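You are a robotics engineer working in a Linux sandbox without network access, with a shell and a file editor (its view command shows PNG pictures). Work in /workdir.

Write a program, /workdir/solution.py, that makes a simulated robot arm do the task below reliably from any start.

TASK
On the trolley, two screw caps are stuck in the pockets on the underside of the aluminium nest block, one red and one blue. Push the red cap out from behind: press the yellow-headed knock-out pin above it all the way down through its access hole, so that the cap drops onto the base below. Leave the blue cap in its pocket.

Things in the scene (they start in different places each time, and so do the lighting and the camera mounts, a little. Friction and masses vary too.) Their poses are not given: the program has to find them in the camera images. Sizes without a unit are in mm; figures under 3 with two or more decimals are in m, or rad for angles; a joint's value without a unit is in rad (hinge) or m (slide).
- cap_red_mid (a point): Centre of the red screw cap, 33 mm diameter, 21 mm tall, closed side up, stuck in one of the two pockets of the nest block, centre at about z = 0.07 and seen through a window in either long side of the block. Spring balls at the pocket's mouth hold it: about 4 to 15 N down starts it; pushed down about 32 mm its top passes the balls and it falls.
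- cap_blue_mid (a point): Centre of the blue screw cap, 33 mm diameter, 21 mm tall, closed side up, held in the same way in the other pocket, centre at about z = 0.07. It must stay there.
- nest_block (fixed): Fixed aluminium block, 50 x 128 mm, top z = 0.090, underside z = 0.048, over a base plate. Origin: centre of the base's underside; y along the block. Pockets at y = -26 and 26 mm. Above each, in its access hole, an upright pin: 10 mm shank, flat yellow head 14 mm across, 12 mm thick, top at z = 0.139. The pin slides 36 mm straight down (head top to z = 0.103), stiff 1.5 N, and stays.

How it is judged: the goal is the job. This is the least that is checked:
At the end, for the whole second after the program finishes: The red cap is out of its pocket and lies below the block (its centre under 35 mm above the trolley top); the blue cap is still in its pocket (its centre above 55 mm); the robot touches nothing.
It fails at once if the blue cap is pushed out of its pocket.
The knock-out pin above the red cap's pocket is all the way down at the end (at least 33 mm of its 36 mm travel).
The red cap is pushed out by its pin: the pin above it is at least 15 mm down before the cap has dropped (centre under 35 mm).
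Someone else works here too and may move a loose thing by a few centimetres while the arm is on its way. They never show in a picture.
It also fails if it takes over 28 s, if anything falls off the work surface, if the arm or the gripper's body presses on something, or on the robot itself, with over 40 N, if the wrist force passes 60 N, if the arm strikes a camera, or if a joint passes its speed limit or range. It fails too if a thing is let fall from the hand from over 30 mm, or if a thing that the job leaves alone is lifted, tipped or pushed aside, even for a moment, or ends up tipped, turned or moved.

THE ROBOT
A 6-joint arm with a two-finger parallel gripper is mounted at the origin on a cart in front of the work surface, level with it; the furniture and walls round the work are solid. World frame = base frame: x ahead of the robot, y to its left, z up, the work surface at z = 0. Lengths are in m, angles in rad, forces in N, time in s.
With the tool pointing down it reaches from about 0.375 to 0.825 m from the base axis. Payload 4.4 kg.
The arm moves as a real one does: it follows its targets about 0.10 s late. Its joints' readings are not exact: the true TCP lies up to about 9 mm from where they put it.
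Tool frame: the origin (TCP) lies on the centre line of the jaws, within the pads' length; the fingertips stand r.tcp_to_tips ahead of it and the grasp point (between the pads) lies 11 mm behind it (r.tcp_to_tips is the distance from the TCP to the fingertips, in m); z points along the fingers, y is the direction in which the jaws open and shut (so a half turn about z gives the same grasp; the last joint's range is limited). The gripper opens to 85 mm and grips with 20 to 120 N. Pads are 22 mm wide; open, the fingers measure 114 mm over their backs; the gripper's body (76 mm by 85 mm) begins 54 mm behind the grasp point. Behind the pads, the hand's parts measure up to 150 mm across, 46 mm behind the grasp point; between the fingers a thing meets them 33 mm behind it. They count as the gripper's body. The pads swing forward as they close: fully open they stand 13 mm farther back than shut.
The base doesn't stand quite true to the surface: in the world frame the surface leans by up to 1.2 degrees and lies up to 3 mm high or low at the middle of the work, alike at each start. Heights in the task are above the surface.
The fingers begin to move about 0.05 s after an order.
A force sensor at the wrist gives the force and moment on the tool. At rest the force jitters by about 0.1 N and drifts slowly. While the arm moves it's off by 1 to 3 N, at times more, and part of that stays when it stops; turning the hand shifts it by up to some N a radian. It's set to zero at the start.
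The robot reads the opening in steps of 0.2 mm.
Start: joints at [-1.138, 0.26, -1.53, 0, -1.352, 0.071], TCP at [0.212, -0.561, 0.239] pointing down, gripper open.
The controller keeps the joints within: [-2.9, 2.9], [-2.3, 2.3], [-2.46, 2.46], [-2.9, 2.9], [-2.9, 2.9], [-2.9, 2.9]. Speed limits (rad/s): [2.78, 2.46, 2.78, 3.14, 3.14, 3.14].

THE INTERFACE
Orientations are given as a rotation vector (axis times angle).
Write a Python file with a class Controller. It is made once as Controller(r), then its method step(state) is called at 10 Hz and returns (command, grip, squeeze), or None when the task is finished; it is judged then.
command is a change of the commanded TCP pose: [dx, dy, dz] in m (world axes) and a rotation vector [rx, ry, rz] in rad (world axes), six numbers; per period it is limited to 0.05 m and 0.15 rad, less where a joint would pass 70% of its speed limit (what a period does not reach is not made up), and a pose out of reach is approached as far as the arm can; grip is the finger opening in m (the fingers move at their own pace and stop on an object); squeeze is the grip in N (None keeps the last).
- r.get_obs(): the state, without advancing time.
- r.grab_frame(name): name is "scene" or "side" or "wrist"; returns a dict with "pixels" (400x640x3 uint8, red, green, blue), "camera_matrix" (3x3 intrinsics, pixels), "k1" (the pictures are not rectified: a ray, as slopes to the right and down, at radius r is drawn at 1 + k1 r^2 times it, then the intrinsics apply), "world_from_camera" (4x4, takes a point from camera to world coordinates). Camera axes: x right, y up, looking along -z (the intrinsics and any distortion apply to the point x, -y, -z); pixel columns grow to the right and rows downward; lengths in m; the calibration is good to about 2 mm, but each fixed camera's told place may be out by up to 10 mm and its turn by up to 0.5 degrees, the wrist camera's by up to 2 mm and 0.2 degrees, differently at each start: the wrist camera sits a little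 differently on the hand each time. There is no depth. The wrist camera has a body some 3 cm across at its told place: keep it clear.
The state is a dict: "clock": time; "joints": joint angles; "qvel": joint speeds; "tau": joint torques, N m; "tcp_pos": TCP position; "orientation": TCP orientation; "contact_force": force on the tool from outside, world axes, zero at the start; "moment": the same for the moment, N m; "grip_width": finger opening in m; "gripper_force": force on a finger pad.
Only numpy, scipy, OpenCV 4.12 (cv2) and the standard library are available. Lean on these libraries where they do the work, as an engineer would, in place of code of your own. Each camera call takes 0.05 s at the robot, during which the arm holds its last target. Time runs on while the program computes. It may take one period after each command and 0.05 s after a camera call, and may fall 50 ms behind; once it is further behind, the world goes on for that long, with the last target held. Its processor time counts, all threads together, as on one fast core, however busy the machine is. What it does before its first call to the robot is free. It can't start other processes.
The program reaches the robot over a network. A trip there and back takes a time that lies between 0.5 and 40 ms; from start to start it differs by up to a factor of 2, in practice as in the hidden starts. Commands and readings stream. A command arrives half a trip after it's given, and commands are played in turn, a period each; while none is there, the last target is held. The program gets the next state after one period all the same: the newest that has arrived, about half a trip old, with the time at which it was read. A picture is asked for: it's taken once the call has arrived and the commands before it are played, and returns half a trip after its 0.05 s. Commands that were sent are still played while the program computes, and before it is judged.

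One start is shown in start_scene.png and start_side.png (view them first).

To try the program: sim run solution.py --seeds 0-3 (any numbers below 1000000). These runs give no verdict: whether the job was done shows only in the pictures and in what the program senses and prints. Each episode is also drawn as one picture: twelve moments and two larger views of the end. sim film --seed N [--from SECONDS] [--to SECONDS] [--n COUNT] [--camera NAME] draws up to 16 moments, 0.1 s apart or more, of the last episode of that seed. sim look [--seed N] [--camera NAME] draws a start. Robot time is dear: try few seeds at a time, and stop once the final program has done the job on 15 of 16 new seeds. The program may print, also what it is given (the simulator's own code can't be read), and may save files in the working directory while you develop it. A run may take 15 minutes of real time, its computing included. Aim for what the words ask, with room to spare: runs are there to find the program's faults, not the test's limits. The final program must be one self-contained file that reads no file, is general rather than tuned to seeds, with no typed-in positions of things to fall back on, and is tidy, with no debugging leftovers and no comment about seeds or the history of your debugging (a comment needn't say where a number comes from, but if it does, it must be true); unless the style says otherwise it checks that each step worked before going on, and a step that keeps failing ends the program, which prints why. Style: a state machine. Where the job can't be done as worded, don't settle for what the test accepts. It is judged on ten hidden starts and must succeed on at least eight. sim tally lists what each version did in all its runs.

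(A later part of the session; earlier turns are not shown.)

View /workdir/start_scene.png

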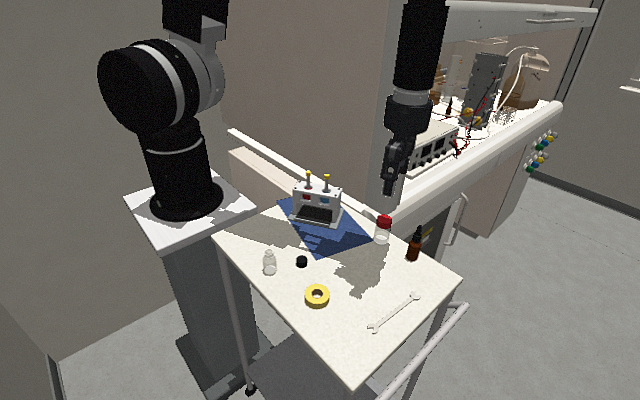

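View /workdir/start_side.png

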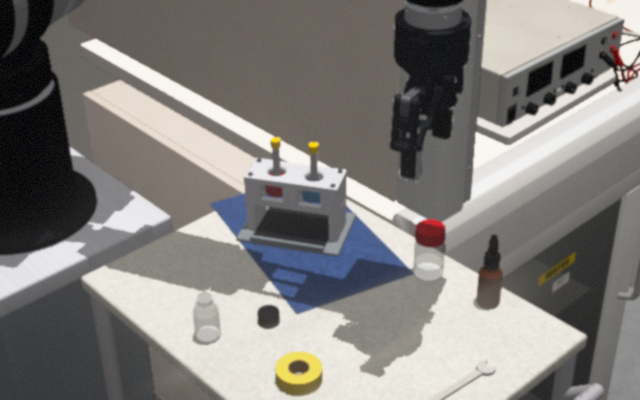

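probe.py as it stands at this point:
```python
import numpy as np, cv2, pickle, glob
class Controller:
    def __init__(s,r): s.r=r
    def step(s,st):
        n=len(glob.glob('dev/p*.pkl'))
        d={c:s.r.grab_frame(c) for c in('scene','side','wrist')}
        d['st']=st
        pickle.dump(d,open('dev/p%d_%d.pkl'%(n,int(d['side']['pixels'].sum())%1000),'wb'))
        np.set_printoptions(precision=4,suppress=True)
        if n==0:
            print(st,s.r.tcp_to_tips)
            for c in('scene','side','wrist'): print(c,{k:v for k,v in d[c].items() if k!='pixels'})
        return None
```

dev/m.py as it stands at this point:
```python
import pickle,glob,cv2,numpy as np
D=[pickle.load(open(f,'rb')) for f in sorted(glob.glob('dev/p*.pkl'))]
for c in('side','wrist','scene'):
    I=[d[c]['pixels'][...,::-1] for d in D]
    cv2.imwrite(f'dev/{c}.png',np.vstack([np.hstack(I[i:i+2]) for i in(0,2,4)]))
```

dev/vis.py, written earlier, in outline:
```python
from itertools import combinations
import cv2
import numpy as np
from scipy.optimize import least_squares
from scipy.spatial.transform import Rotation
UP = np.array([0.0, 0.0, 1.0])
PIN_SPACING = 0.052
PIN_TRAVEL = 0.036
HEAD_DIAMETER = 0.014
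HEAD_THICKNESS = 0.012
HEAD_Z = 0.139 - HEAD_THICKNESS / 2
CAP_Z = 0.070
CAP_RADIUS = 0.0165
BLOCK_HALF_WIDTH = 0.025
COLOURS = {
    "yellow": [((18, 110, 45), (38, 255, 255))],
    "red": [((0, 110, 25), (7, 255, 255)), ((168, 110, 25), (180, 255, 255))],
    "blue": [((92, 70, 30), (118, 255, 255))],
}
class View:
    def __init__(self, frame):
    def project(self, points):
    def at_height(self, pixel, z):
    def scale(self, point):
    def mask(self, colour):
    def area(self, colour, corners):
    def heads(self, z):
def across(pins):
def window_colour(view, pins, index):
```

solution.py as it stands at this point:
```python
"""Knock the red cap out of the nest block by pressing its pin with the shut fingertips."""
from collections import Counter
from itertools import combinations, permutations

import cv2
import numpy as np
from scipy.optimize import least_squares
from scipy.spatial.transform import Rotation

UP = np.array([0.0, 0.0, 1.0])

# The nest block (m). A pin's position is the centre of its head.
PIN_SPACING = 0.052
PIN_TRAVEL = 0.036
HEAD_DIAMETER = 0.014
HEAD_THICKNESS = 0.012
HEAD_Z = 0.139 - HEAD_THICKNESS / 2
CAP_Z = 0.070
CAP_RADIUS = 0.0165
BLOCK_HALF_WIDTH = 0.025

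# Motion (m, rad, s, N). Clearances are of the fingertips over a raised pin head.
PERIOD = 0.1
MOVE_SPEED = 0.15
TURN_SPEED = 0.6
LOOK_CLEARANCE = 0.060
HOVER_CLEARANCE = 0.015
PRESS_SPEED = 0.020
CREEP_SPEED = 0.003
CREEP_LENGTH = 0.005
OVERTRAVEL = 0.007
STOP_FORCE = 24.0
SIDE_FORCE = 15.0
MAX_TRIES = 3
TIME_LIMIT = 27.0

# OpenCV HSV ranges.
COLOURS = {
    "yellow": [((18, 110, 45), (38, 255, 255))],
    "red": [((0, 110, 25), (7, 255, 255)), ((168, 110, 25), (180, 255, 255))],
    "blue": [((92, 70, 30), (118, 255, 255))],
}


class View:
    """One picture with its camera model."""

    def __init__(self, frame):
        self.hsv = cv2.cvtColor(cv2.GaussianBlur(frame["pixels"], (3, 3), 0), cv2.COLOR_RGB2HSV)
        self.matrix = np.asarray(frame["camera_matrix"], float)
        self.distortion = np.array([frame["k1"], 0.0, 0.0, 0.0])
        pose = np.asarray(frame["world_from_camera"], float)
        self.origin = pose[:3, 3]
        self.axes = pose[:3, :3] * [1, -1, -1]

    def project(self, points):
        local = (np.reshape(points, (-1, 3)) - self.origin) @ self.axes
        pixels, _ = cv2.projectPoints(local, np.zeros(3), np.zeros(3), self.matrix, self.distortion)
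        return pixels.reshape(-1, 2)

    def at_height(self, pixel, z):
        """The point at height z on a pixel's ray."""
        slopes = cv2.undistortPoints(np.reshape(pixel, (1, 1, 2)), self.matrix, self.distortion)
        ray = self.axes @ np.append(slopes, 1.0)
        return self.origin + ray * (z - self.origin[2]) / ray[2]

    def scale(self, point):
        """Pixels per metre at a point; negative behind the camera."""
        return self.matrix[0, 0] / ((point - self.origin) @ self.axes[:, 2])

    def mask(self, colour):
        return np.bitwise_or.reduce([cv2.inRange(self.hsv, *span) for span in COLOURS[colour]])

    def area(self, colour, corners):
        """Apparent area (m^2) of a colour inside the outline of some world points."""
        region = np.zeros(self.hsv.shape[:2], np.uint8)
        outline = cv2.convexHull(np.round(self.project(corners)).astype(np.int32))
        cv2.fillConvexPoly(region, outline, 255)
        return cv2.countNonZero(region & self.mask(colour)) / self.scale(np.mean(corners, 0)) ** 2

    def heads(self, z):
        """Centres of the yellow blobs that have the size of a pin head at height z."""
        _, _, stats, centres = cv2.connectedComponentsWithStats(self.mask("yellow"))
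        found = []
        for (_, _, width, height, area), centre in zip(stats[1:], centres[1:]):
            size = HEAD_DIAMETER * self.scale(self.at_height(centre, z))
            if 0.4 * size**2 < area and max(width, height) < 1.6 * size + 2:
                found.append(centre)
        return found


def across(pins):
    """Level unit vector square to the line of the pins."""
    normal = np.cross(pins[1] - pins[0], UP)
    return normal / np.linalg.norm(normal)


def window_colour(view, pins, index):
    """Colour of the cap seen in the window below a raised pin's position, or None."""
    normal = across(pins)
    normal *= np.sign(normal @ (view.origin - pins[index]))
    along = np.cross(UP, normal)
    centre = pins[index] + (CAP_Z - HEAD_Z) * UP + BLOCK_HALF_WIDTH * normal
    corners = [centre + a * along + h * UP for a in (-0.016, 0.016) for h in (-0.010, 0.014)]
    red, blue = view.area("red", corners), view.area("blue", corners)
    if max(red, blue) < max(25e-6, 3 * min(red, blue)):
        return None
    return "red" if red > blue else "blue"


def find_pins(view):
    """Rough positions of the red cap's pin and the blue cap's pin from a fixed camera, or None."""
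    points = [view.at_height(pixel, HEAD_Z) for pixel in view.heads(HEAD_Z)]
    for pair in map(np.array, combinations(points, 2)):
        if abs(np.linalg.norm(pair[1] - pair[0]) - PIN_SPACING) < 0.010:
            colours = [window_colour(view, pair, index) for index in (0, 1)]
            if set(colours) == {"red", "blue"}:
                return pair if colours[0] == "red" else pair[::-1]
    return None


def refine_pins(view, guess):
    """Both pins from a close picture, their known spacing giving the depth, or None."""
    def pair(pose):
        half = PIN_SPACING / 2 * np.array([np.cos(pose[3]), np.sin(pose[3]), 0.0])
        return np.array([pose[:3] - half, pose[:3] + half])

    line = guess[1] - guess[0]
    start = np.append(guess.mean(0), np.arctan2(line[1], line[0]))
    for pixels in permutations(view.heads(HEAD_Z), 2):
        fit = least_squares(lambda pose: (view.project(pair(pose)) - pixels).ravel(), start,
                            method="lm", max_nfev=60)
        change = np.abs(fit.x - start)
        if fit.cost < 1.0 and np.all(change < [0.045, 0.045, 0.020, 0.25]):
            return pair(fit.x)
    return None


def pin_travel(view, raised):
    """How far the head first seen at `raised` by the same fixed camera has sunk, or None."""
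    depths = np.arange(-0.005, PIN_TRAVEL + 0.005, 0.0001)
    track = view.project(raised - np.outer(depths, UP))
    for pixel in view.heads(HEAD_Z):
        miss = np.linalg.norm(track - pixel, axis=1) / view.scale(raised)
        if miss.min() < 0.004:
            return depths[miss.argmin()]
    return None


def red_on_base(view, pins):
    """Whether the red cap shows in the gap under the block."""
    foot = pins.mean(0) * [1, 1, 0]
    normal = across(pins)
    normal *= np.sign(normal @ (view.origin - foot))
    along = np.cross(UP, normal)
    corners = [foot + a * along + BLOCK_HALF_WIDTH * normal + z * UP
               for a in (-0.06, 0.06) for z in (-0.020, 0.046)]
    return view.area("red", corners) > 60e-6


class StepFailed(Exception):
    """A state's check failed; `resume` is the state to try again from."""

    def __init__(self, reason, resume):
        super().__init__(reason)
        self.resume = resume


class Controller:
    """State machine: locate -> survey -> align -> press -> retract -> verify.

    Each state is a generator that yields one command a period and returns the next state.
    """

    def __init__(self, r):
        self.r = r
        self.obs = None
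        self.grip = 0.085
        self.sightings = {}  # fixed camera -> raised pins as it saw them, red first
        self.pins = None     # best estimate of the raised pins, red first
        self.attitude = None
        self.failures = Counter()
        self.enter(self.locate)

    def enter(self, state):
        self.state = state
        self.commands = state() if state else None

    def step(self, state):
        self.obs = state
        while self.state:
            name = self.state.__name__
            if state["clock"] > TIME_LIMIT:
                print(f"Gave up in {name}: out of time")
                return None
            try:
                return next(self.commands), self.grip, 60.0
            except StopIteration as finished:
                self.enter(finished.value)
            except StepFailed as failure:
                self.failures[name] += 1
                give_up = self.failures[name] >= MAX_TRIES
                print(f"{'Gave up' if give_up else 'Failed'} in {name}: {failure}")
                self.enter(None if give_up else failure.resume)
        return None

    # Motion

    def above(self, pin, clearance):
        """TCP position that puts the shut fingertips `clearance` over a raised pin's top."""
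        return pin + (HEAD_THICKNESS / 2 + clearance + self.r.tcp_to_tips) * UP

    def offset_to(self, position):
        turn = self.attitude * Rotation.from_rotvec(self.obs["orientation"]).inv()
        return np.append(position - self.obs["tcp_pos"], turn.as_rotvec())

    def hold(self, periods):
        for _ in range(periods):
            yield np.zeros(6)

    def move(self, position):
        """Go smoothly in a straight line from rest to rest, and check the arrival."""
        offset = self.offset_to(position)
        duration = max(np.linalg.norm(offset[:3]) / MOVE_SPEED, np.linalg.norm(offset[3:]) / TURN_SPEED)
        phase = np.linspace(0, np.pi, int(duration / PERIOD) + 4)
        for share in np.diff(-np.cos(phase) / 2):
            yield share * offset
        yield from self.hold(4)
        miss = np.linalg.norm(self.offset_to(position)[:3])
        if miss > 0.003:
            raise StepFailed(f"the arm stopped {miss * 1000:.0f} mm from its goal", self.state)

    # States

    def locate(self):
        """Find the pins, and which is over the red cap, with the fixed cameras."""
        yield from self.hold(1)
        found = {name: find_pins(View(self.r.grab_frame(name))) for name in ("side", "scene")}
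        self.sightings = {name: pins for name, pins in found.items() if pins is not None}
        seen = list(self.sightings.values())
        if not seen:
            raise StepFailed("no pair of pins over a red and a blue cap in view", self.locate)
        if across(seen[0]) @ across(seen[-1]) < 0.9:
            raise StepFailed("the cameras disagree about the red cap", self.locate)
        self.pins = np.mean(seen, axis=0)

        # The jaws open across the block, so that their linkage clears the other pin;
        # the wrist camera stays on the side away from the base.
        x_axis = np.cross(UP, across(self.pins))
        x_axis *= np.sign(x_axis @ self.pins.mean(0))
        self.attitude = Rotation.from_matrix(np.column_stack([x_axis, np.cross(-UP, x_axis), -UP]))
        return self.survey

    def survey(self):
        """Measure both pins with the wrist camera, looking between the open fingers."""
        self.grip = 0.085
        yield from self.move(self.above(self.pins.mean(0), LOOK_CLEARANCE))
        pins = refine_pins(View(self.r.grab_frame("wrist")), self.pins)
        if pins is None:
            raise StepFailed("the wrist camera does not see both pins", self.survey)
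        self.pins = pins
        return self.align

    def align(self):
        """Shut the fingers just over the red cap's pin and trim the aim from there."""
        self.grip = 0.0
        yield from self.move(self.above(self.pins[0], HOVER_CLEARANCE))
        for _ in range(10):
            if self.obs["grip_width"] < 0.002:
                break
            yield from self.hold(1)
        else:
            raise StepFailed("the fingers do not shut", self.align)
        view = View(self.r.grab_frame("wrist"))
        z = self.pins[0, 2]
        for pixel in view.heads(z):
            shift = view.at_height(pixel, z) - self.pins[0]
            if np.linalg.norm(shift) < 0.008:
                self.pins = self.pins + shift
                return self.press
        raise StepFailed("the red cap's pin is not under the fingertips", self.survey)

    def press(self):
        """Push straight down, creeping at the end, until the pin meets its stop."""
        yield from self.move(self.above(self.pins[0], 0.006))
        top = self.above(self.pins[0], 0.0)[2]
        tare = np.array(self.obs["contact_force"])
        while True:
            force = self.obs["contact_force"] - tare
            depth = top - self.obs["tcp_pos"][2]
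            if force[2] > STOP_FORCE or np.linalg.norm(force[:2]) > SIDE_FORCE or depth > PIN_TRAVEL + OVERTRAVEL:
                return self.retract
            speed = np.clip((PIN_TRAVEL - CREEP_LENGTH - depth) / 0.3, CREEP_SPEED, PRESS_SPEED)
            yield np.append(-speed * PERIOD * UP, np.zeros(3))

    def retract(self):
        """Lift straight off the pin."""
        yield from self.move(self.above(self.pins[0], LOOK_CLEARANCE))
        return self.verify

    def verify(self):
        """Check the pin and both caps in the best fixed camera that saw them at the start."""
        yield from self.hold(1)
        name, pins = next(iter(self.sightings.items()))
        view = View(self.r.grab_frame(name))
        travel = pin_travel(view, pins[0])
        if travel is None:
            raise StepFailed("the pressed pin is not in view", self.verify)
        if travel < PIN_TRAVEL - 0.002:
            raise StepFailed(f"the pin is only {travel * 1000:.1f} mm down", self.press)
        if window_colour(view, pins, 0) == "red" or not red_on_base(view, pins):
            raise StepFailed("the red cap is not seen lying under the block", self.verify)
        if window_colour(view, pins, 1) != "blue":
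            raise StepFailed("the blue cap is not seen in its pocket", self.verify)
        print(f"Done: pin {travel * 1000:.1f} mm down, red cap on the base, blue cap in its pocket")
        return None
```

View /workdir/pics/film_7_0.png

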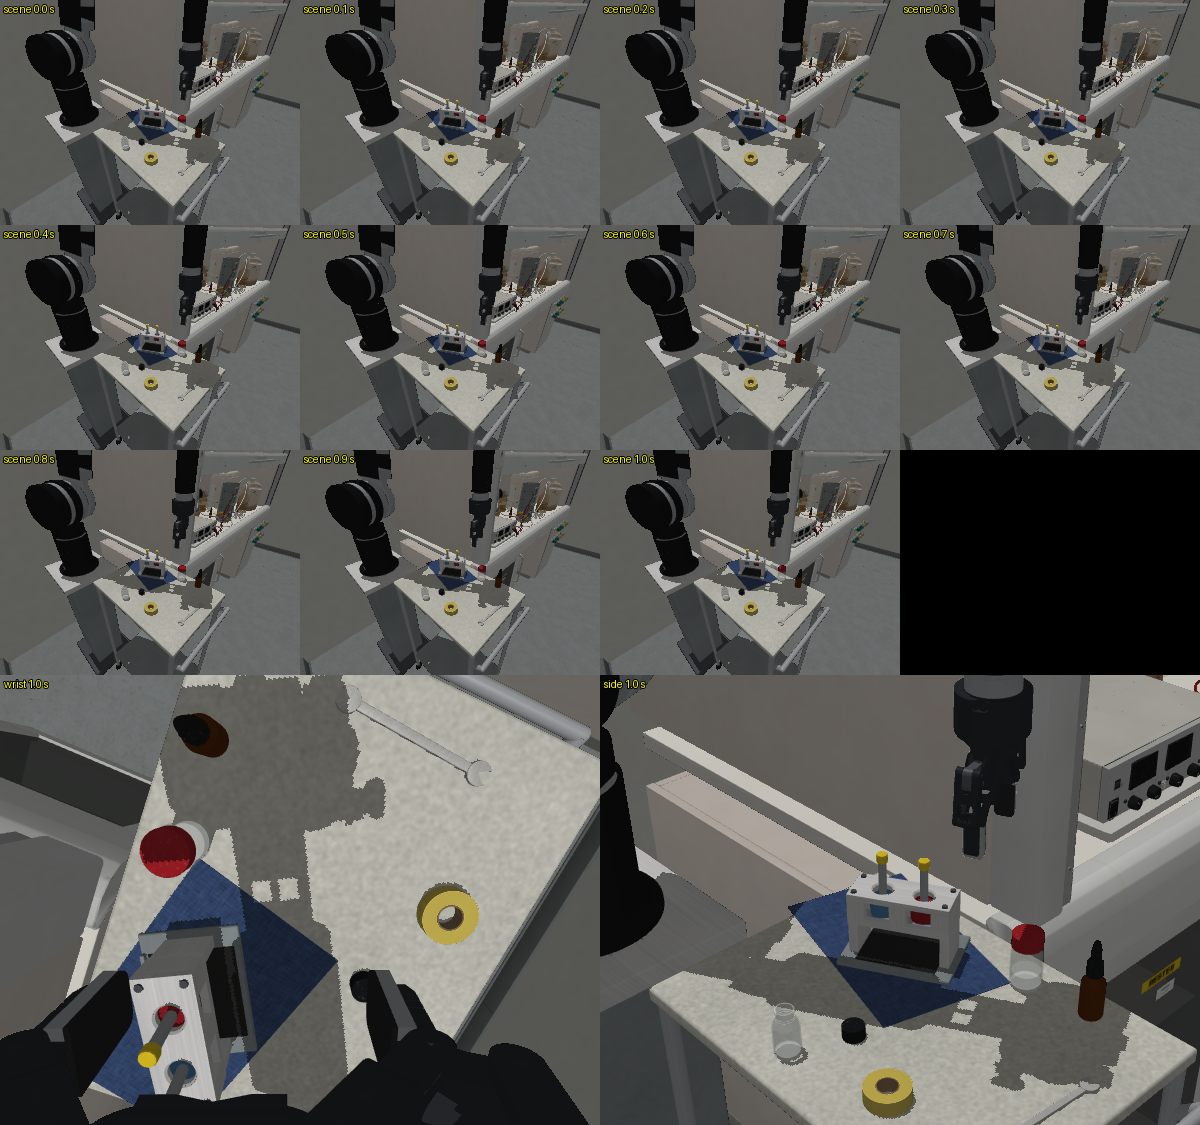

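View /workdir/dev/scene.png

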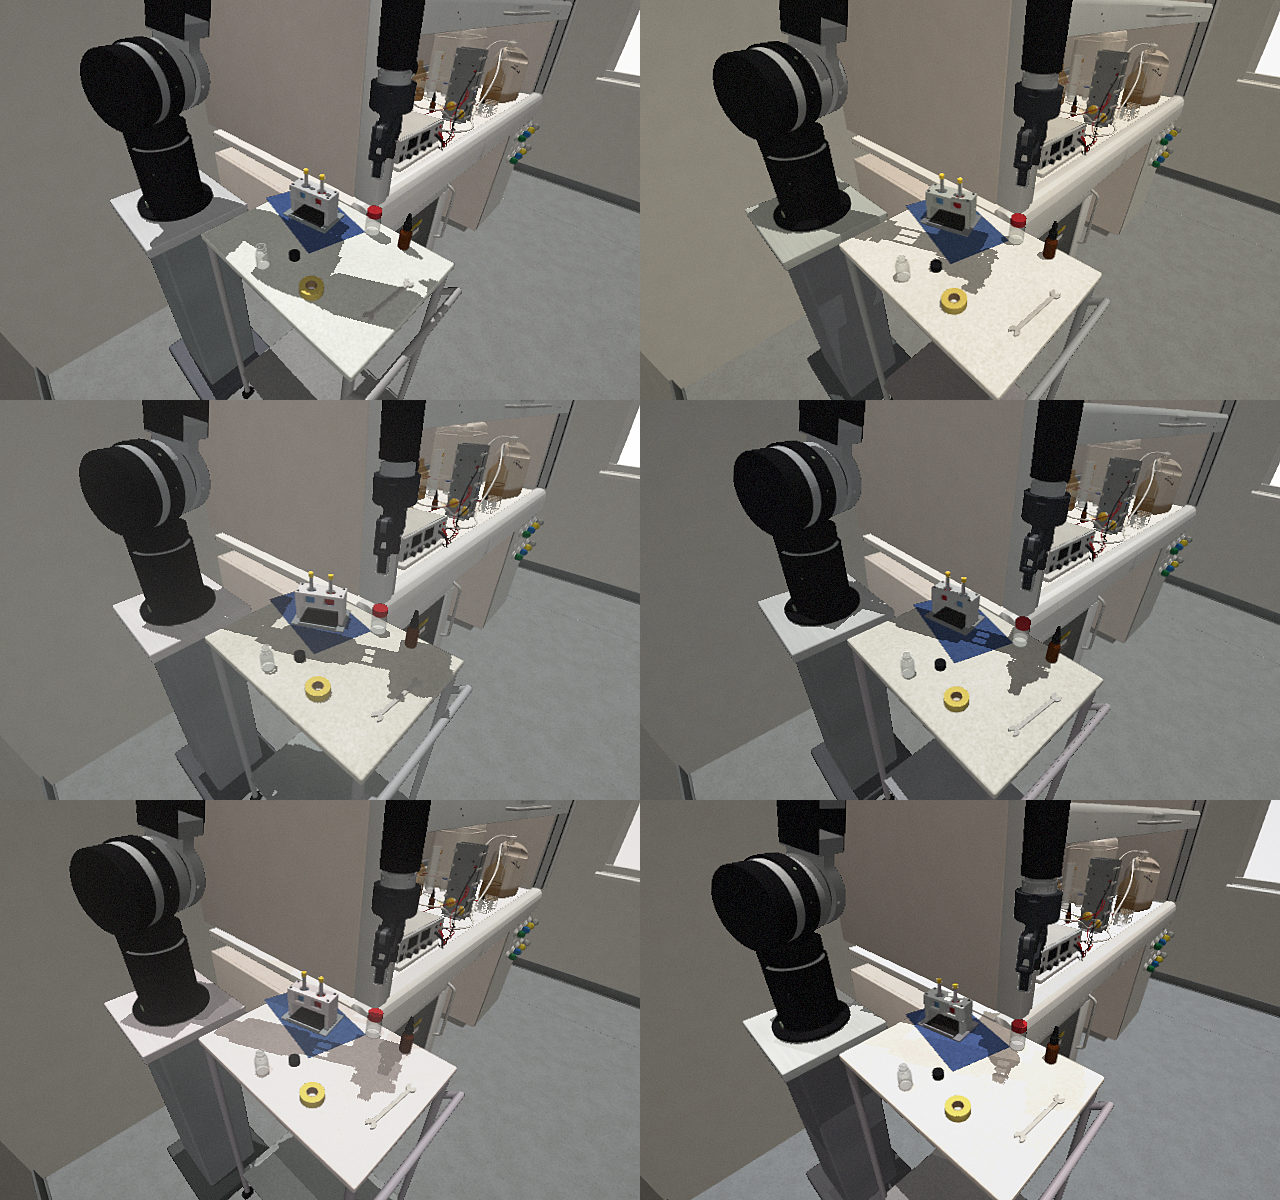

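```bash
cd /workdir; cat > probe.py <<'E'
import numpy as np, pickle
class Controller:
    def __init__(s,r): s.r=r; s.g=s.run(); s.log=[]; s.fr=[]
    def mv(s,d,n):
        for k in np.diff(-np.cos(np.linspace(0,np.pi,n+1))/2): yield k*np.array(d,float)
        for _ in range(3): yield np.zeros(6)
        s.fr.append((s.st,{c:s.r.grab_frame(c) for c in('scene','side','wrist')}))
        pickle.dump((s.log,s.fr),open('dev/kin.pkl','wb'))
    def run(s):
        yield from s.mv([0]*6,1)
        yield from s.mv([-.15,0,0,0,0,0],15)
        yield from s.mv([0,.14,-.07,0,0,0],15)
        yield from s.mv([0,-.06,.03,0,-.5,0],15)
        yield from s.mv([0,0,.2,0,-.4,0],20)
        yield from s.mv([0,0,.1,0,-.4,0],20)
    def step(s,st):
        s.st=st; s.log.append(st)
        c=next(s.g,None)
        return None if c is None else (c,0.085,None)
E
sim run probe.py --seeds 0
cat > dev/m.py <<'E'
import pickle,cv2,numpy as np
np.set_printoptions(precision=3,suppress=True)
log,fr=pickle.load(open('dev/kin.pkl','rb'))
for st,f in fr: print(st['joints'],st['tcp_pos'])
cv2.imwrite('dev/k.png',np.vstack([np.hstack([f[c]['pixels'][...,::-1] for c in('scene','wrist')]) for st,f in fr[2:]]))
E
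python3 dev/m.py
```

View /workdir/dev/k.png

```text
seed 0: ran (13.35 s)
  peaks (forces smoothed over 0.04 s; joint_speed as a share of its limit): {'wrist_N': 0.63, 'joint_speed': 0.19}
seed 0 drawn, picture: /workdir/pics/film_8_0.png
1 run
[-1.138  0.261 -1.53   0.    -1.352  0.071] [ 0.212 -0.561  0.239]
[-1.384  0.168 -1.637  0.    -1.337 -0.175] [ 0.062 -0.561  0.239]
[-1.324 -0.146 -2.095  0.    -1.191 -0.114] [ 0.062 -0.421  0.17 ]
[-1.723  0.057 -1.87   0.509 -1.331 -0.666] [ 0.063 -0.481  0.198]
[-1.955  0.056 -1.616  0.842 -1.802 -0.686] [ 0.062 -0.481  0.399]
[-2.097  0.146 -1.548  1.199 -2.035 -0.647] [ 0.062 -0.481  0.499]
```

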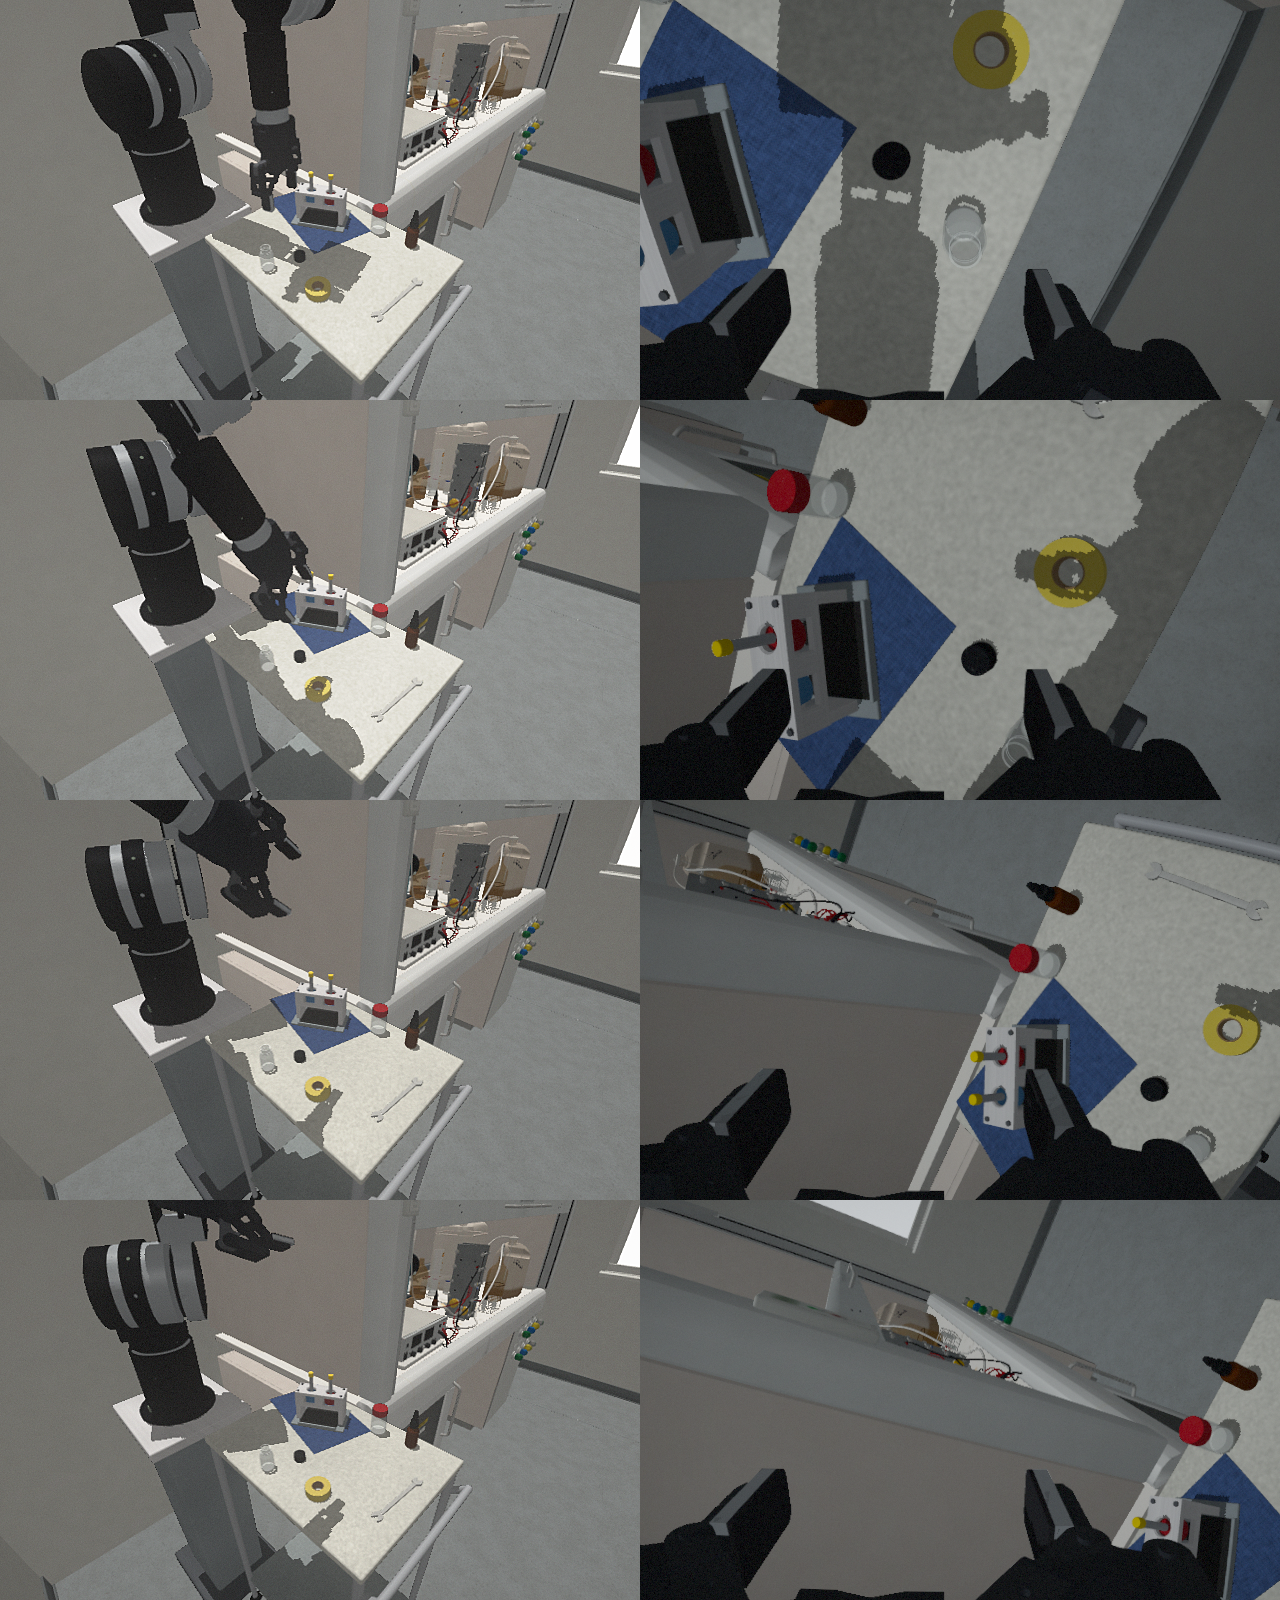

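```bash
cd /workdir; cat > dev/kin.py <<'E'
import pickle,cv2,numpy as np
from vis import *
R=Rotation
np.set_printoptions(precision=4,suppress=True)
log,fr=pickle.load(open('dev/kin.pkl','rb'))
def fk(q,p,sg):
    ax=[(0,0,1),(0,sg[0],0),(0,sg[1],0),(0,0,sg[2]),(0,sg[3],0)]
    off=[(0,0,0),(p[0],0,p[1]),(p[2],p[3],p[4]),(p[5],0,0),(0,0,p[6])]
    M=np.eye(3);x=np.zeros(3);F=[]
    for a,o,t in zip(ax,off,q):
        x=x+M@o;M=M@R.from_rotvec(np.array(a)*t).as_matrix();F.append((x,M))
    F.append((x+M@[0,p[7],p[8]],M));return F
if __name__=='__main__':
  for s2 in(1,-1):
    sg=(1,-1,s2,-1)
    f=least_squares(lambda p:np.concatenate([fk(s['joints'],p,sg)[-1][0]-s['tcp_pos'] for s in log[::3]]),np.ones(9)*.1)
    print(sg,f.cost,f.x)
  # hood features on known planes
  S=View(fr[2][1]['scene'])
  for px in[(463,261),(361,377),(206,237)]: print('trolley',S.at_height(np.array(px,float),0))
  for i in(2,3):
    cv2.imwrite(f'dev/s{i}.png',cv2.resize(fr[i][1]['scene']['pixels'][:240,130:450,::-1],None,fx=4,fy=4,interpolation=cv2.INTER_CUBIC))
  def bearing(v,px):
    s=cv2.undistortPoints(np.array(px,float).reshape(1,1,2),v.matrix,v.distortion);return v.origin,v.axes@np.append(s,1)
  W5=View(fr[5][1]['wrist']);W4=View(fr[4][1]['wrist'])
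  def X(a,b):
    t=np.linalg.solve(np.c_[a[1][:2],-b[1][:2]],(b[0]-a[0])[:2]);return a[0]+t[0]*a[1],b[0]+t[1]*b[1]
  print('wall/post edge',X(bearing(S,(366,100)),bearing(W5,(260,228))))
  print('post front',X(bearing(S,(403,100)),bearing(W5,(260,150))))
  for px in[(116,100),(240,135)]:
    o,d=bearing(W5,px);print('alarm',o+d*(.40-o[0])/d[0])
E
python3 dev/kin.py
```

View /workdir/pics/film_8_0.png

```text
(1, -1, 1, -1) 2.732157900245273e-18 [ 0.      0.3451 -0.      0.0211  0.3758  0.      0.5142 -0.0638  0.3572]
(1, -1, -1, -1) 0.10403560024499481 [-0.4456 -1.5118  0.0059  0.2035  0.726  -1.0041  0.6081 -0.2189 -0.2052]
trolley [ 0.3544 -0.713   0.    ]
trolley [-0.0182 -0.7084  0.    ]
trolley [-0.0155 -0.1955  0.    ]
wall/post edge (array([ 0.443 , -0.3427,  0.2827]), array([ 0.443 , -0.3427,  0.4046]))
post front (array([ 0.4612, -0.4437,  0.2975]), array([ 0.4612, -0.4437,  0.4359]))
alarm [ 0.4    -0.4635  0.6127]
alarm [ 0.4    -0.4667  0.4759]
```

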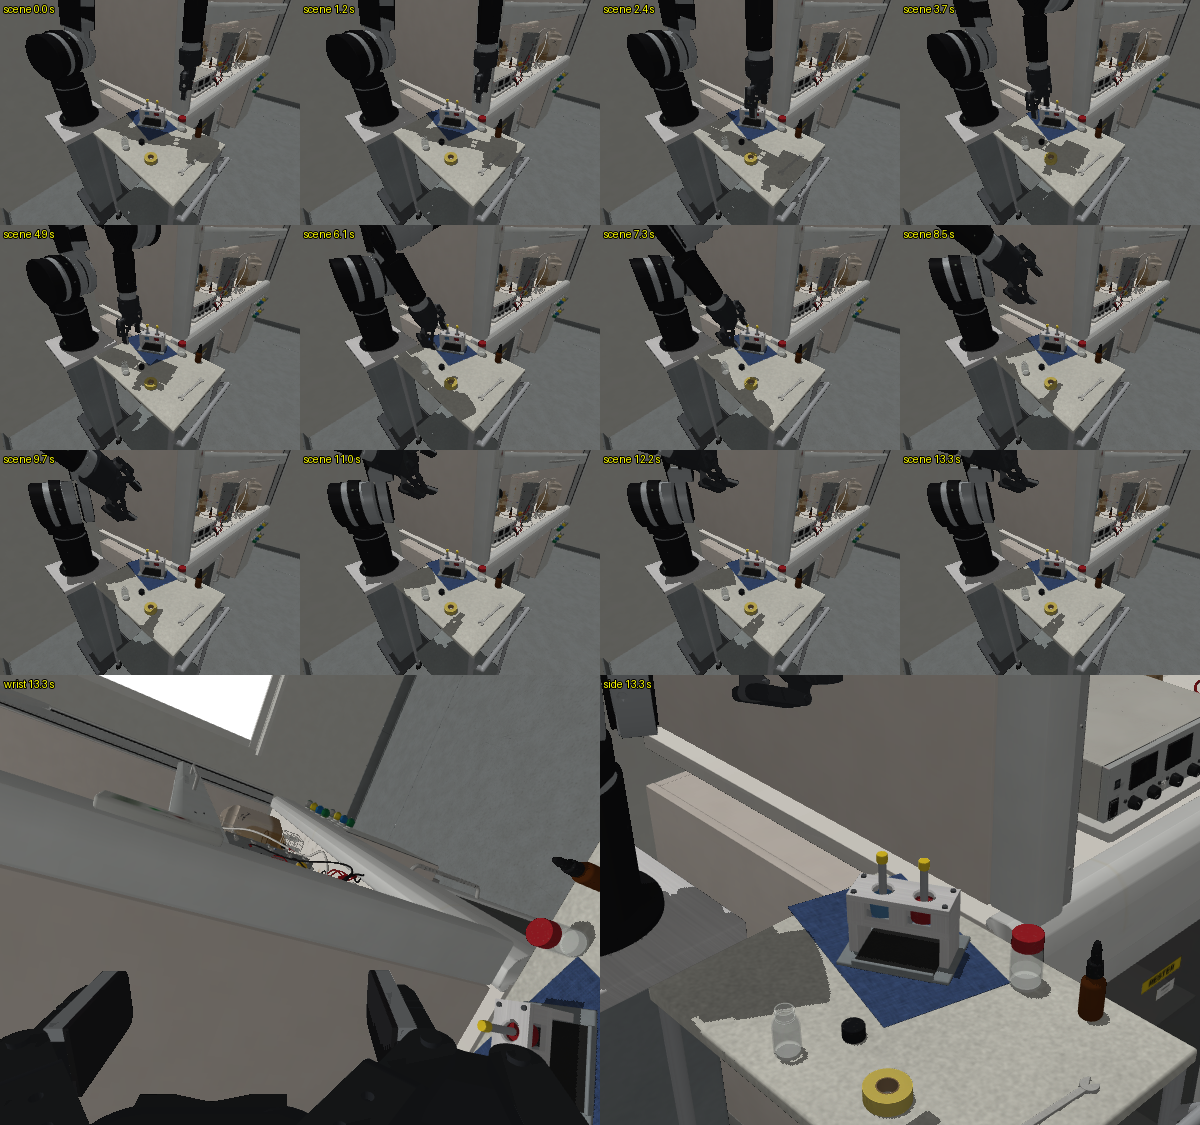

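```bash
cd /workdir; cat > dev/cl.py <<'E'
from kin import *
P=[0,.3451,0,.0211,.3758,0,.5142,-.0638,.3572];sg=(1,-1,1,-1)
def bearing(v,px):
    s=cv2.undistortPoints(np.array(px,float).reshape(1,1,2),v.matrix,v.distortion);return v.origin,v.axes@np.append(s,1)
V=[(View(fr[4][1]['wrist']),(338,215)),(View(fr[5][1]['wrist']),(487,318)),(View(fr[5][1]['side']),(320+(992-900)*400/450,(898-675)*400/450))]
f=least_squares(lambda p:np.concatenate([v.project(p)[0]-x for v,x in V]),[.4,-.4,.1]);print('post foot',f.x,f.fun)
F=fk(fr[2][0]['joints'],P,sg);x,M=F[4];S=View(fr[2][1]['scene'])
for l in(.05,.1,.13,.16): print('housing',l,S.project(x+M[:,1]*l),S.project(x+M[:,1]*l-.055*UP))
def ik(p,z):
    return least_squares(lambda q:np.r_[fk(q,P,sg)[-1][0]-p,fk(q,P,sg)[-1][1][:,2]-z],[-1.1,0,-1.9,0,-1.3]).x
def ext(q):
    x,M=fk(q,P,sg)[4];a=M[:,1];return (x+a*.15)[0]+.06*np.sqrt(1-a[0]**2)
print('collision pose extent',ext(ik([.222,-.498,.23],-UP)))
for lean in(0,15,20,25):
  for az in(20,30,40):
    a=np.radians(az);l=np.radians(lean);z=np.array([np.cos(a)*np.sin(l),np.sin(a)*np.sin(l),-np.cos(l)])
    Q=[ik([x,y,h],z) for x in(.21,.28) for y in(-.27,-.40) for h in(.11,.21)]
    print(lean,az,'max x',round(max(map(ext,Q)),3),'q3',round(min(q[2] for q in Q),3),round(ik([.245,-.265,.11],z)[2],3))
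E
python3 dev/cl.py
```

```text
post foot [ 0.4832 -0.2909 -0.092 ] [ -7.1644  14.929    1.9777 -20.0511  -5.3139   5.4238]
housing 0.05 [[299.9105  -4.387 ]] [[301.4149  31.1216]]
housing 0.1 [[315.1199  -4.6026]] [[315.8618  28.7429]]
housing 0.13 [[323.347   -4.6986]] [[323.713   27.4661]]
housing 0.16 [[330.986   -4.7746]] [[331.0265  26.2867]]
collision pose extent 0.4385049871664301
0 20 max x 0.482 q3 -2.365 -2.317
0 30 max x 0.482 q3 -2.365 -2.317
0 40 max x 0.482 q3 -2.365 -2.317
15 20 max x 0.412 q3 -2.38 -2.354
15 30 max x 0.419 q3 -2.34 -2.313
15 40 max x 0.428 q3 -2.3 -2.272
20 20 max x 0.385 q3 -2.376 -2.357
20 30 max x 0.394 q3 -2.323 -2.303
20 40 max x 0.406 q3 -2.273 -2.25
25 20 max x 0.357 q3 -2.367 -2.355
25 30 max x 0.369 q3 -2.303 -2.289
25 40 max x 0.384 q3 -2.242 -2.226
```

```bash
cd /workdir; python3 - <<'E'
s=open('solution.py').read()
a=s.index("\n        # The jaws open across");b=s.index("        return self.survey\n\n    def survey")
s=s[:a]+s[b:]
s=s.replace("        self.attitude = None\n","").replace("self.attitude","ATTITUDE")
s=s.replace('''# Motion (m,''','''# The hand's attitude. Upright over the block, the wrist's motor housing would strike the fume
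# hood beside the trolley, so the hand leans away from it about the tool's x axis. The pin is
# then pressed with the lower edge of the shut fingertips, TIP_EDGE off the jaws' centre line.
ATTITUDE = Rotation.from_euler("ZX", [-65, 180 + 20], degrees=True)
TIP_EDGE = 0.006
OPEN = 0.085
SQUEEZE = 60.0

# Motion (m,''').replace("self.grip = 0.085","self.grip = OPEN").replace("self.grip, 60.0","self.grip, SQUEEZE")
s=s.replace('''        return pin + (HEAD_THICKNESS / 2 + clearance + self.r.tcp_to_tips) * UP''','''        edge = ATTITUDE.apply([0.0, TIP_EDGE, self.r.tcp_to_tips])
        return pin + (HEAD_THICKNESS / 2 + clearance) * UP - edge''')
s=s.replace('''        return self.survey

    def survey''','''        return self.lean

    def lean(self):
        """Swing the wrist away from the fume hood before travelling along it."""
        yield from self.move(np.array(self.obs["tcp_pos"]))
        return self.survey

    def survey''').replace("locate -> survey","locate -> lean -> survey")
s=s.replace('''        miss = np.linalg.norm(self.offset_to(position)[:3])
        if miss > 0.003:
            raise StepFailed(f"the arm stopped {miss * 1000:.0f} mm from its goal", self.state)''','''        miss, skew = np.linalg.norm(self.offset_to(position).reshape(2, 3), axis=1)
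        if miss > 0.003 or skew > 0.02:
            raise StepFailed(f"the hand stopped {miss * 1000:.0f} mm, {skew:.2f} rad off", self.state)''').replace("TURN_SPEED = 0.6","TURN_SPEED = 0.4")
open('solution.py','w').write(s)
from solution import *
print(ATTITUDE.as_matrix())
E
cat > dev/show.py <<'E'
import pickle,sys,cv2,numpy as np
np.set_printoptions(precision=2,suppress=True,linewidth=200)
log,fr=pickle.load(open(sys.argv[1],'rb'))
sys.path.insert(0,'.')
from solution import *
e=ATTITUDE.apply([0,TIP_EDGE,.008])
for n,s,p in log:
    if n in('press','retract'): print(n,round(s['clock'],1),(s['tcp_pos']+e-p[0]-.006*UP)*1000,s['contact_force'],s['moment'],round(s['grip_width']*1000,1))
I=[f['pixels'][...,::-1] for n,f in fr[2:]]
I+=[I[0]*0]*(len(I)%2)
cv2.imwrite('dev/k.png',np.vstack([np.hstack(I[i:i+2]) for i in range(0,len(I),2)]))
E
cat solution.py dev/tail.py > dbg.py; sim run dbg.py --seeds 0; python3 dev/show.py $(ls -t dev/r*.pkl|head -1)
```

```text
[[ 4.22618262e-01 -8.51650740e-01  3.09975519e-01]
 [-9.06307787e-01 -3.97131262e-01  1.44543958e-01]
 [-2.77555756e-17 -3.42020143e-01 -9.39692621e-01]]
seed 0: ran (13.37 s)
  peaks (forces smoothed over 0.04 s; joint_speed as a share of its limit): {'wrist_N': 31.71, 'joint_speed': 0.19}
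  printed:
    0.08 lean [ 0.2565 -0.3799  0.133 ] q3 -1.53
    1.77 survey [ 0.2565 -0.3799  0.133 ] q3 -1.45
    3.88 align [ 0.2557 -0.372   0.1275] q3 -2.02
    4.97 press [ 0.256  -0.3722  0.1275] q3 -2.026
    10.56 retract [ 0.256  -0.3722  0.1275] q3 -2.059
    11.86 verify [ 0.256  -0.3722  0.1275] q3 -1.983
    Done: pin 36.5 mm down, red cap on the base, blue cap in its pocket
    11.96 None [ 0.256  -0.3722  0.1275] q3 -1.983
    dev/r61382.pkl
seed 0 drawn, picture: /workdir/pics/film_9_0.png
1 run
press 5.0 [-0.49  0.89 13.96] [-0.26  0.16  0.86] [-0.09  0.22  0.01] 0.0
press 5.2 [-0.27  0.42 15.19] [-0.68 -0.    0.36] [-0.09  0.22  0.  ] 0.0
press 5.3 [ 0.1  -0.86 15.12] [-0.27 -0.18  0.7 ] [-0.09  0.21  0.01] 0.0
press 5.4 [ 1.34 -2.85 14.47] [-0.37  0.34  1.06] [-0.09  0.21  0.  ] 0.0
press 5.5 [ 1.42 -3.12 11.43] [-0.76 -0.37  0.93] [-0.1  0.2 -0. ] 0.0
press 5.6 [ 0.59 -1.26  7.61] [-0.2   0.23  1.02] [-0.09  0.22  0.02] 0.0
press 5.7 [ 0.14 -0.28  5.89] [-0.22  0.25  0.49] [-0.09  0.23 -0.  ] 0.0
press 5.8 [ 0.13 -0.27  5.83] [-0.26 -0.01  0.66] [-0.1   0.21  0.  ] 0.0
press 5.9 [ 0.13 -0.26  5.83] [-0.28  0.15  0.74] [-0.09  0.22  0.01] 0.0
press 6.0 [ 0.43 -1.35  5.75] [-0.03 -0.11  0.86] [-0.11  0.2  -0.01] 0.0
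press 6.1 [ 0.68 -1.45  4.57] [-0.08  0.25  0.81] [-0.08  0.21  0.01] 0.0
press 6.2 [ 0.5  -0.87  2.04] [-0.62  0.25  0.95] [-0.08  0.21  0.01] 0.0
press 6.3 [ 0.3  -0.46 -0.74] [-0.82 -0.22  0.76] [-0.1   0.22 -0.  ] 0.0
press 6.4 [ 0.28 -0.38 -3.16] [-0.37 -0.02  1.87] [-0.08  0.14  0.  ] -0.0
press 6.5 [ 0.31 -0.42 -5.16] [-0.88  0.36  3.23] [0.05 0.15 0.04] -0.0
press 6.6 [ 0.34 -0.45 -6.96] [-1.65  0.36  3.  ] [0.12 0.2  0.07] -0.0
press 6.7 [ 0.35 -0.46 -8.81] [-0.66  1.32  2.85] [0.15 0.24 0.09] -0.0
press 6.8 [  0.36  -0.45 -10.79] [-1.3   1.15  2.71] [0.15 0.26 0.08] -0.0
press 6.9 [  0.37  -0.44 -12.86] [-1.15  1.08  2.4 ] [0.14 0.27 0.08] -0.0
press 7.0 [  0.38  -0.42 -14.95] [-1.42  1.    2.32] [0.13 0.28 0.07] -0.0
press 7.1 [  0.39  -0.41 -16.98] [-1.42  1.02  2.63] [0.14 0.28 0.08] -0.0
press 7.2 [  0.41  -0.4  -18.95] [-1.2   1.77  3.13] [0.15 0.3  0.09] -0.0
press 7.3 [  0.43  -0.4  -20.92] [-1.47  1.55  2.  ] [0.16 0.31 0.1 ] -0.0
press 7.4 [  0.44  -0.39 -22.91] [-1.31  1.15  2.34] [0.16 0.34 0.1 ] -0.0
press 7.5 [  0.48  -0.41 -24.9 ] [-1.37  1.38  2.1 ] [0.13 0.31 0.07] -0.0
press 7.6 [  0.5   -0.41 -26.91] [-0.95  1.29  1.96] [0.12 0.31 0.08] -0.0
press 7.7 [  0.53  -0.42 -28.9 ] [-0.82  0.61  1.82] [0.02 0.22 0.03] -0.0
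press 7.8 [  0.53  -0.36 -30.6 ] [-0.38  0.23  1.86] [-0.09  0.16 -0.02] -0.0
press 7.9 [  0.51  -0.31 -31.62] [-0.03 -0.42  1.96] [-0.17  0.13 -0.03] -0.0
press 8.0 [  0.53  -0.34 -31.93] [-0.33 -0.14  1.78] [-0.12  0.16 -0.01] -0.0
press 8.1 [  0.56  -0.4  -32.  ] [-0.42  0.39  1.65] [-0.04  0.2   0.03] -0.0
press 8.2 [  0.58  -0.44 -32.11] [-0.73  0.66  1.77] [0.02 0.24 0.04] -0.0
press 8.3 [  0.6   -0.47 -32.25] [-0.56  0.92  1.99] [0.09 0.27 0.06] -0.0
press 8.4 [  0.59  -0.43 -32.7 ] [-0.89  0.2   1.99] [0.03 0.25 0.04] -0.0
press 8.5 [  0.56  -0.38 -33.28] [-0.68  0.29  1.99] [-0.06  0.2   0.01] -0.0
press 8.6 [  0.55  -0.35 -33.72] [-0.36 -0.01  1.98] [-0.09  0.18 -0.  ] -0.0
press 8.7 [  0.55  -0.35 -33.98] [-0.59 -0.24  1.6 ] [-0.1   0.19  0.  ] -0.0
press 8.8 [  0.56  -0.36 -34.17] [-0.38  0.27  1.87] [-0.07  0.2   0.01] -0.0
press 8.9 [  0.57  -0.36 -34.4 ] [-0.71  0.14  1.53] [-0.05  0.22  0.01] -0.0
press 9.0 [  0.39  -0.48 -34.68] [0.4  0.52 1.88] [0.04 0.02 0.02] -0.0
press 9.1 [  0.21  -0.6  -35.02] [0.09 0.53 1.83] [0.02 0.01 0.02] -0.0
press 9.2 [  0.15  -0.63 -35.36] [0.56 0.6  1.89] [ 0.03 -0.01  0.01] -0.0
press 9.3 [  0.12  -0.64 -35.68] [0.3  0.44 1.97] [0.02 0.   0.01] -0.0
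press 9.4 [  0.08  -0.66 -35.97] [0.44 0.73 1.87] [0.02 0.   0.02] -0.0
press 9.5 [  0.05  -0.67 -36.26] [0.48 0.52 1.85] [ 0.02 -0.01  0.01] -0.0
press 9.6 [  0.01  -0.69 -36.56] [0.67 0.62 1.83] [0.02 0.   0.01] -0.0
press 9.7 [  0.27  -0.61 -36.82] [-1.25 -0.42  1.88] [-0.09  0.35  0.01] 0.0
press 9.8 [  0.22  -0.61 -37.15] [-1.03 -0.34  1.85] [-0.1   0.27  0.01] 0.0
press 9.9 [  0.19  -0.62 -37.45] [-1.08 -0.13  1.78] [-0.08  0.21  0.01] 0.0
press 10.0 [  0.16  -0.63 -37.75] [-0.72 -0.11  3.2 ] [-0.02  0.14  0.01] -0.0
press 10.1 [  0.15  -0.68 -37.95] [-0.89  0.82  7.22] [ 0.17 -0.01  0.05] -0.0
press 10.2 [  0.16  -0.74 -38.09] [-1.6   1.42 10.96] [ 0.39 -0.12  0.1 ] -0.0
press 10.3 [  0.16  -0.79 -38.22] [-2.4   2.01 14.6 ] [ 0.61 -0.24  0.15] -0.0
press 10.4 [  0.16  -0.83 -38.35] [-2.74  2.39 18.89] [ 0.84 -0.36  0.2 ] -0.0
press 10.5 [  0.39  -0.82 -38.44] [-6.49  2.47 23.18] [0.92 0.09 0.3 ] -0.0
retract 10.6 [  0.39  -0.87 -38.57] [-7.39  3.28 28.05] [ 1.17 -0.04  0.35] -0.0
retract 10.7 [  0.39  -0.89 -38.66] [-7.58  3.39 31.63] [ 1.33 -0.15  0.38] -0.0
retract 10.8 [  0.39  -0.89 -38.66] [-7.83  3.38 31.5 ] [ 1.32 -0.16  0.39] -0.0
retract 10.9 [  0.1    0.84 -37.14] [-0.71 -0.5  -0.48] [-0.11  0.24  0.  ] -0.0
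retract 11.0 [ -1.     6.53 -30.04] [ 0.88  0.59 -0.89] [-0.07  0.22  0.01] 0.0
retract 11.1 [ -1.88   6.4  -13.84] [0.13 0.72 0.37] [-0.09  0.24  0.01] 0.0
retract 11.2 [-0.45  3.13  7.3 ] [-1.39  0.96  0.11] [-0.1   0.21  0.  ] 0.0
retract 11.3 [ 0.16  1.51 26.34] [-0.88 -0.75  1.29] [-0.09  0.21 -0.  ] 0.0
retract 11.4 [-0.15  1.15 41.42] [-0.75 -0.31  1.03] [-0.08  0.23  0.  ] 0.0
retract 11.5 [-0.28  0.13 52.47] [ 0.14 -0.3   0.44] [-0.09  0.2   0.  ] 0.0
retract 11.6 [-0.19 -0.78 57.96] [-0.59 -0.06  1.26] [-0.08  0.21  0.  ] 0.0
retract 11.7 [-0.5  -0.52 58.62] [-0.32  0.01  0.82] [-0.09  0.22  0.  ] 0.0
retract 11.8 [-0.7  -0.33 58.61] [-0.27  0.12  0.7 ] [-0.1   0.21  0.01] 0.0
```

View /workdir/dev/k.png

```bash
cd /workdir; sim film --seed 0 --from 6 --to 11.2 --n 12 --camera side;  sim film --seed 0 --from 6 --to 7.1 --n 12 --camera wrist
```

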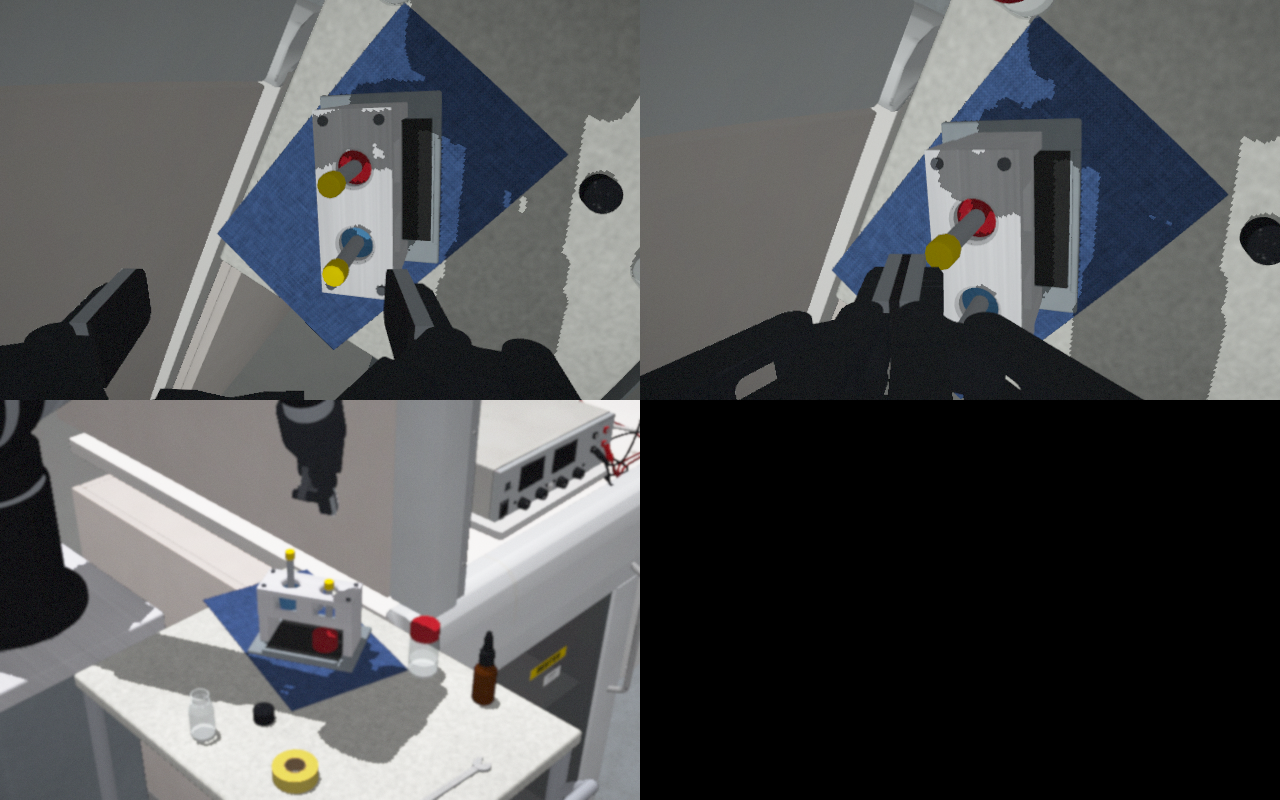

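```text
picture: /workdir/pics/part_0_0.png
picture: /workdir/pics/part_1_0.png
```

View /workdir/pics/part_0_0.png

View /workdir/pics/part_1_0.png

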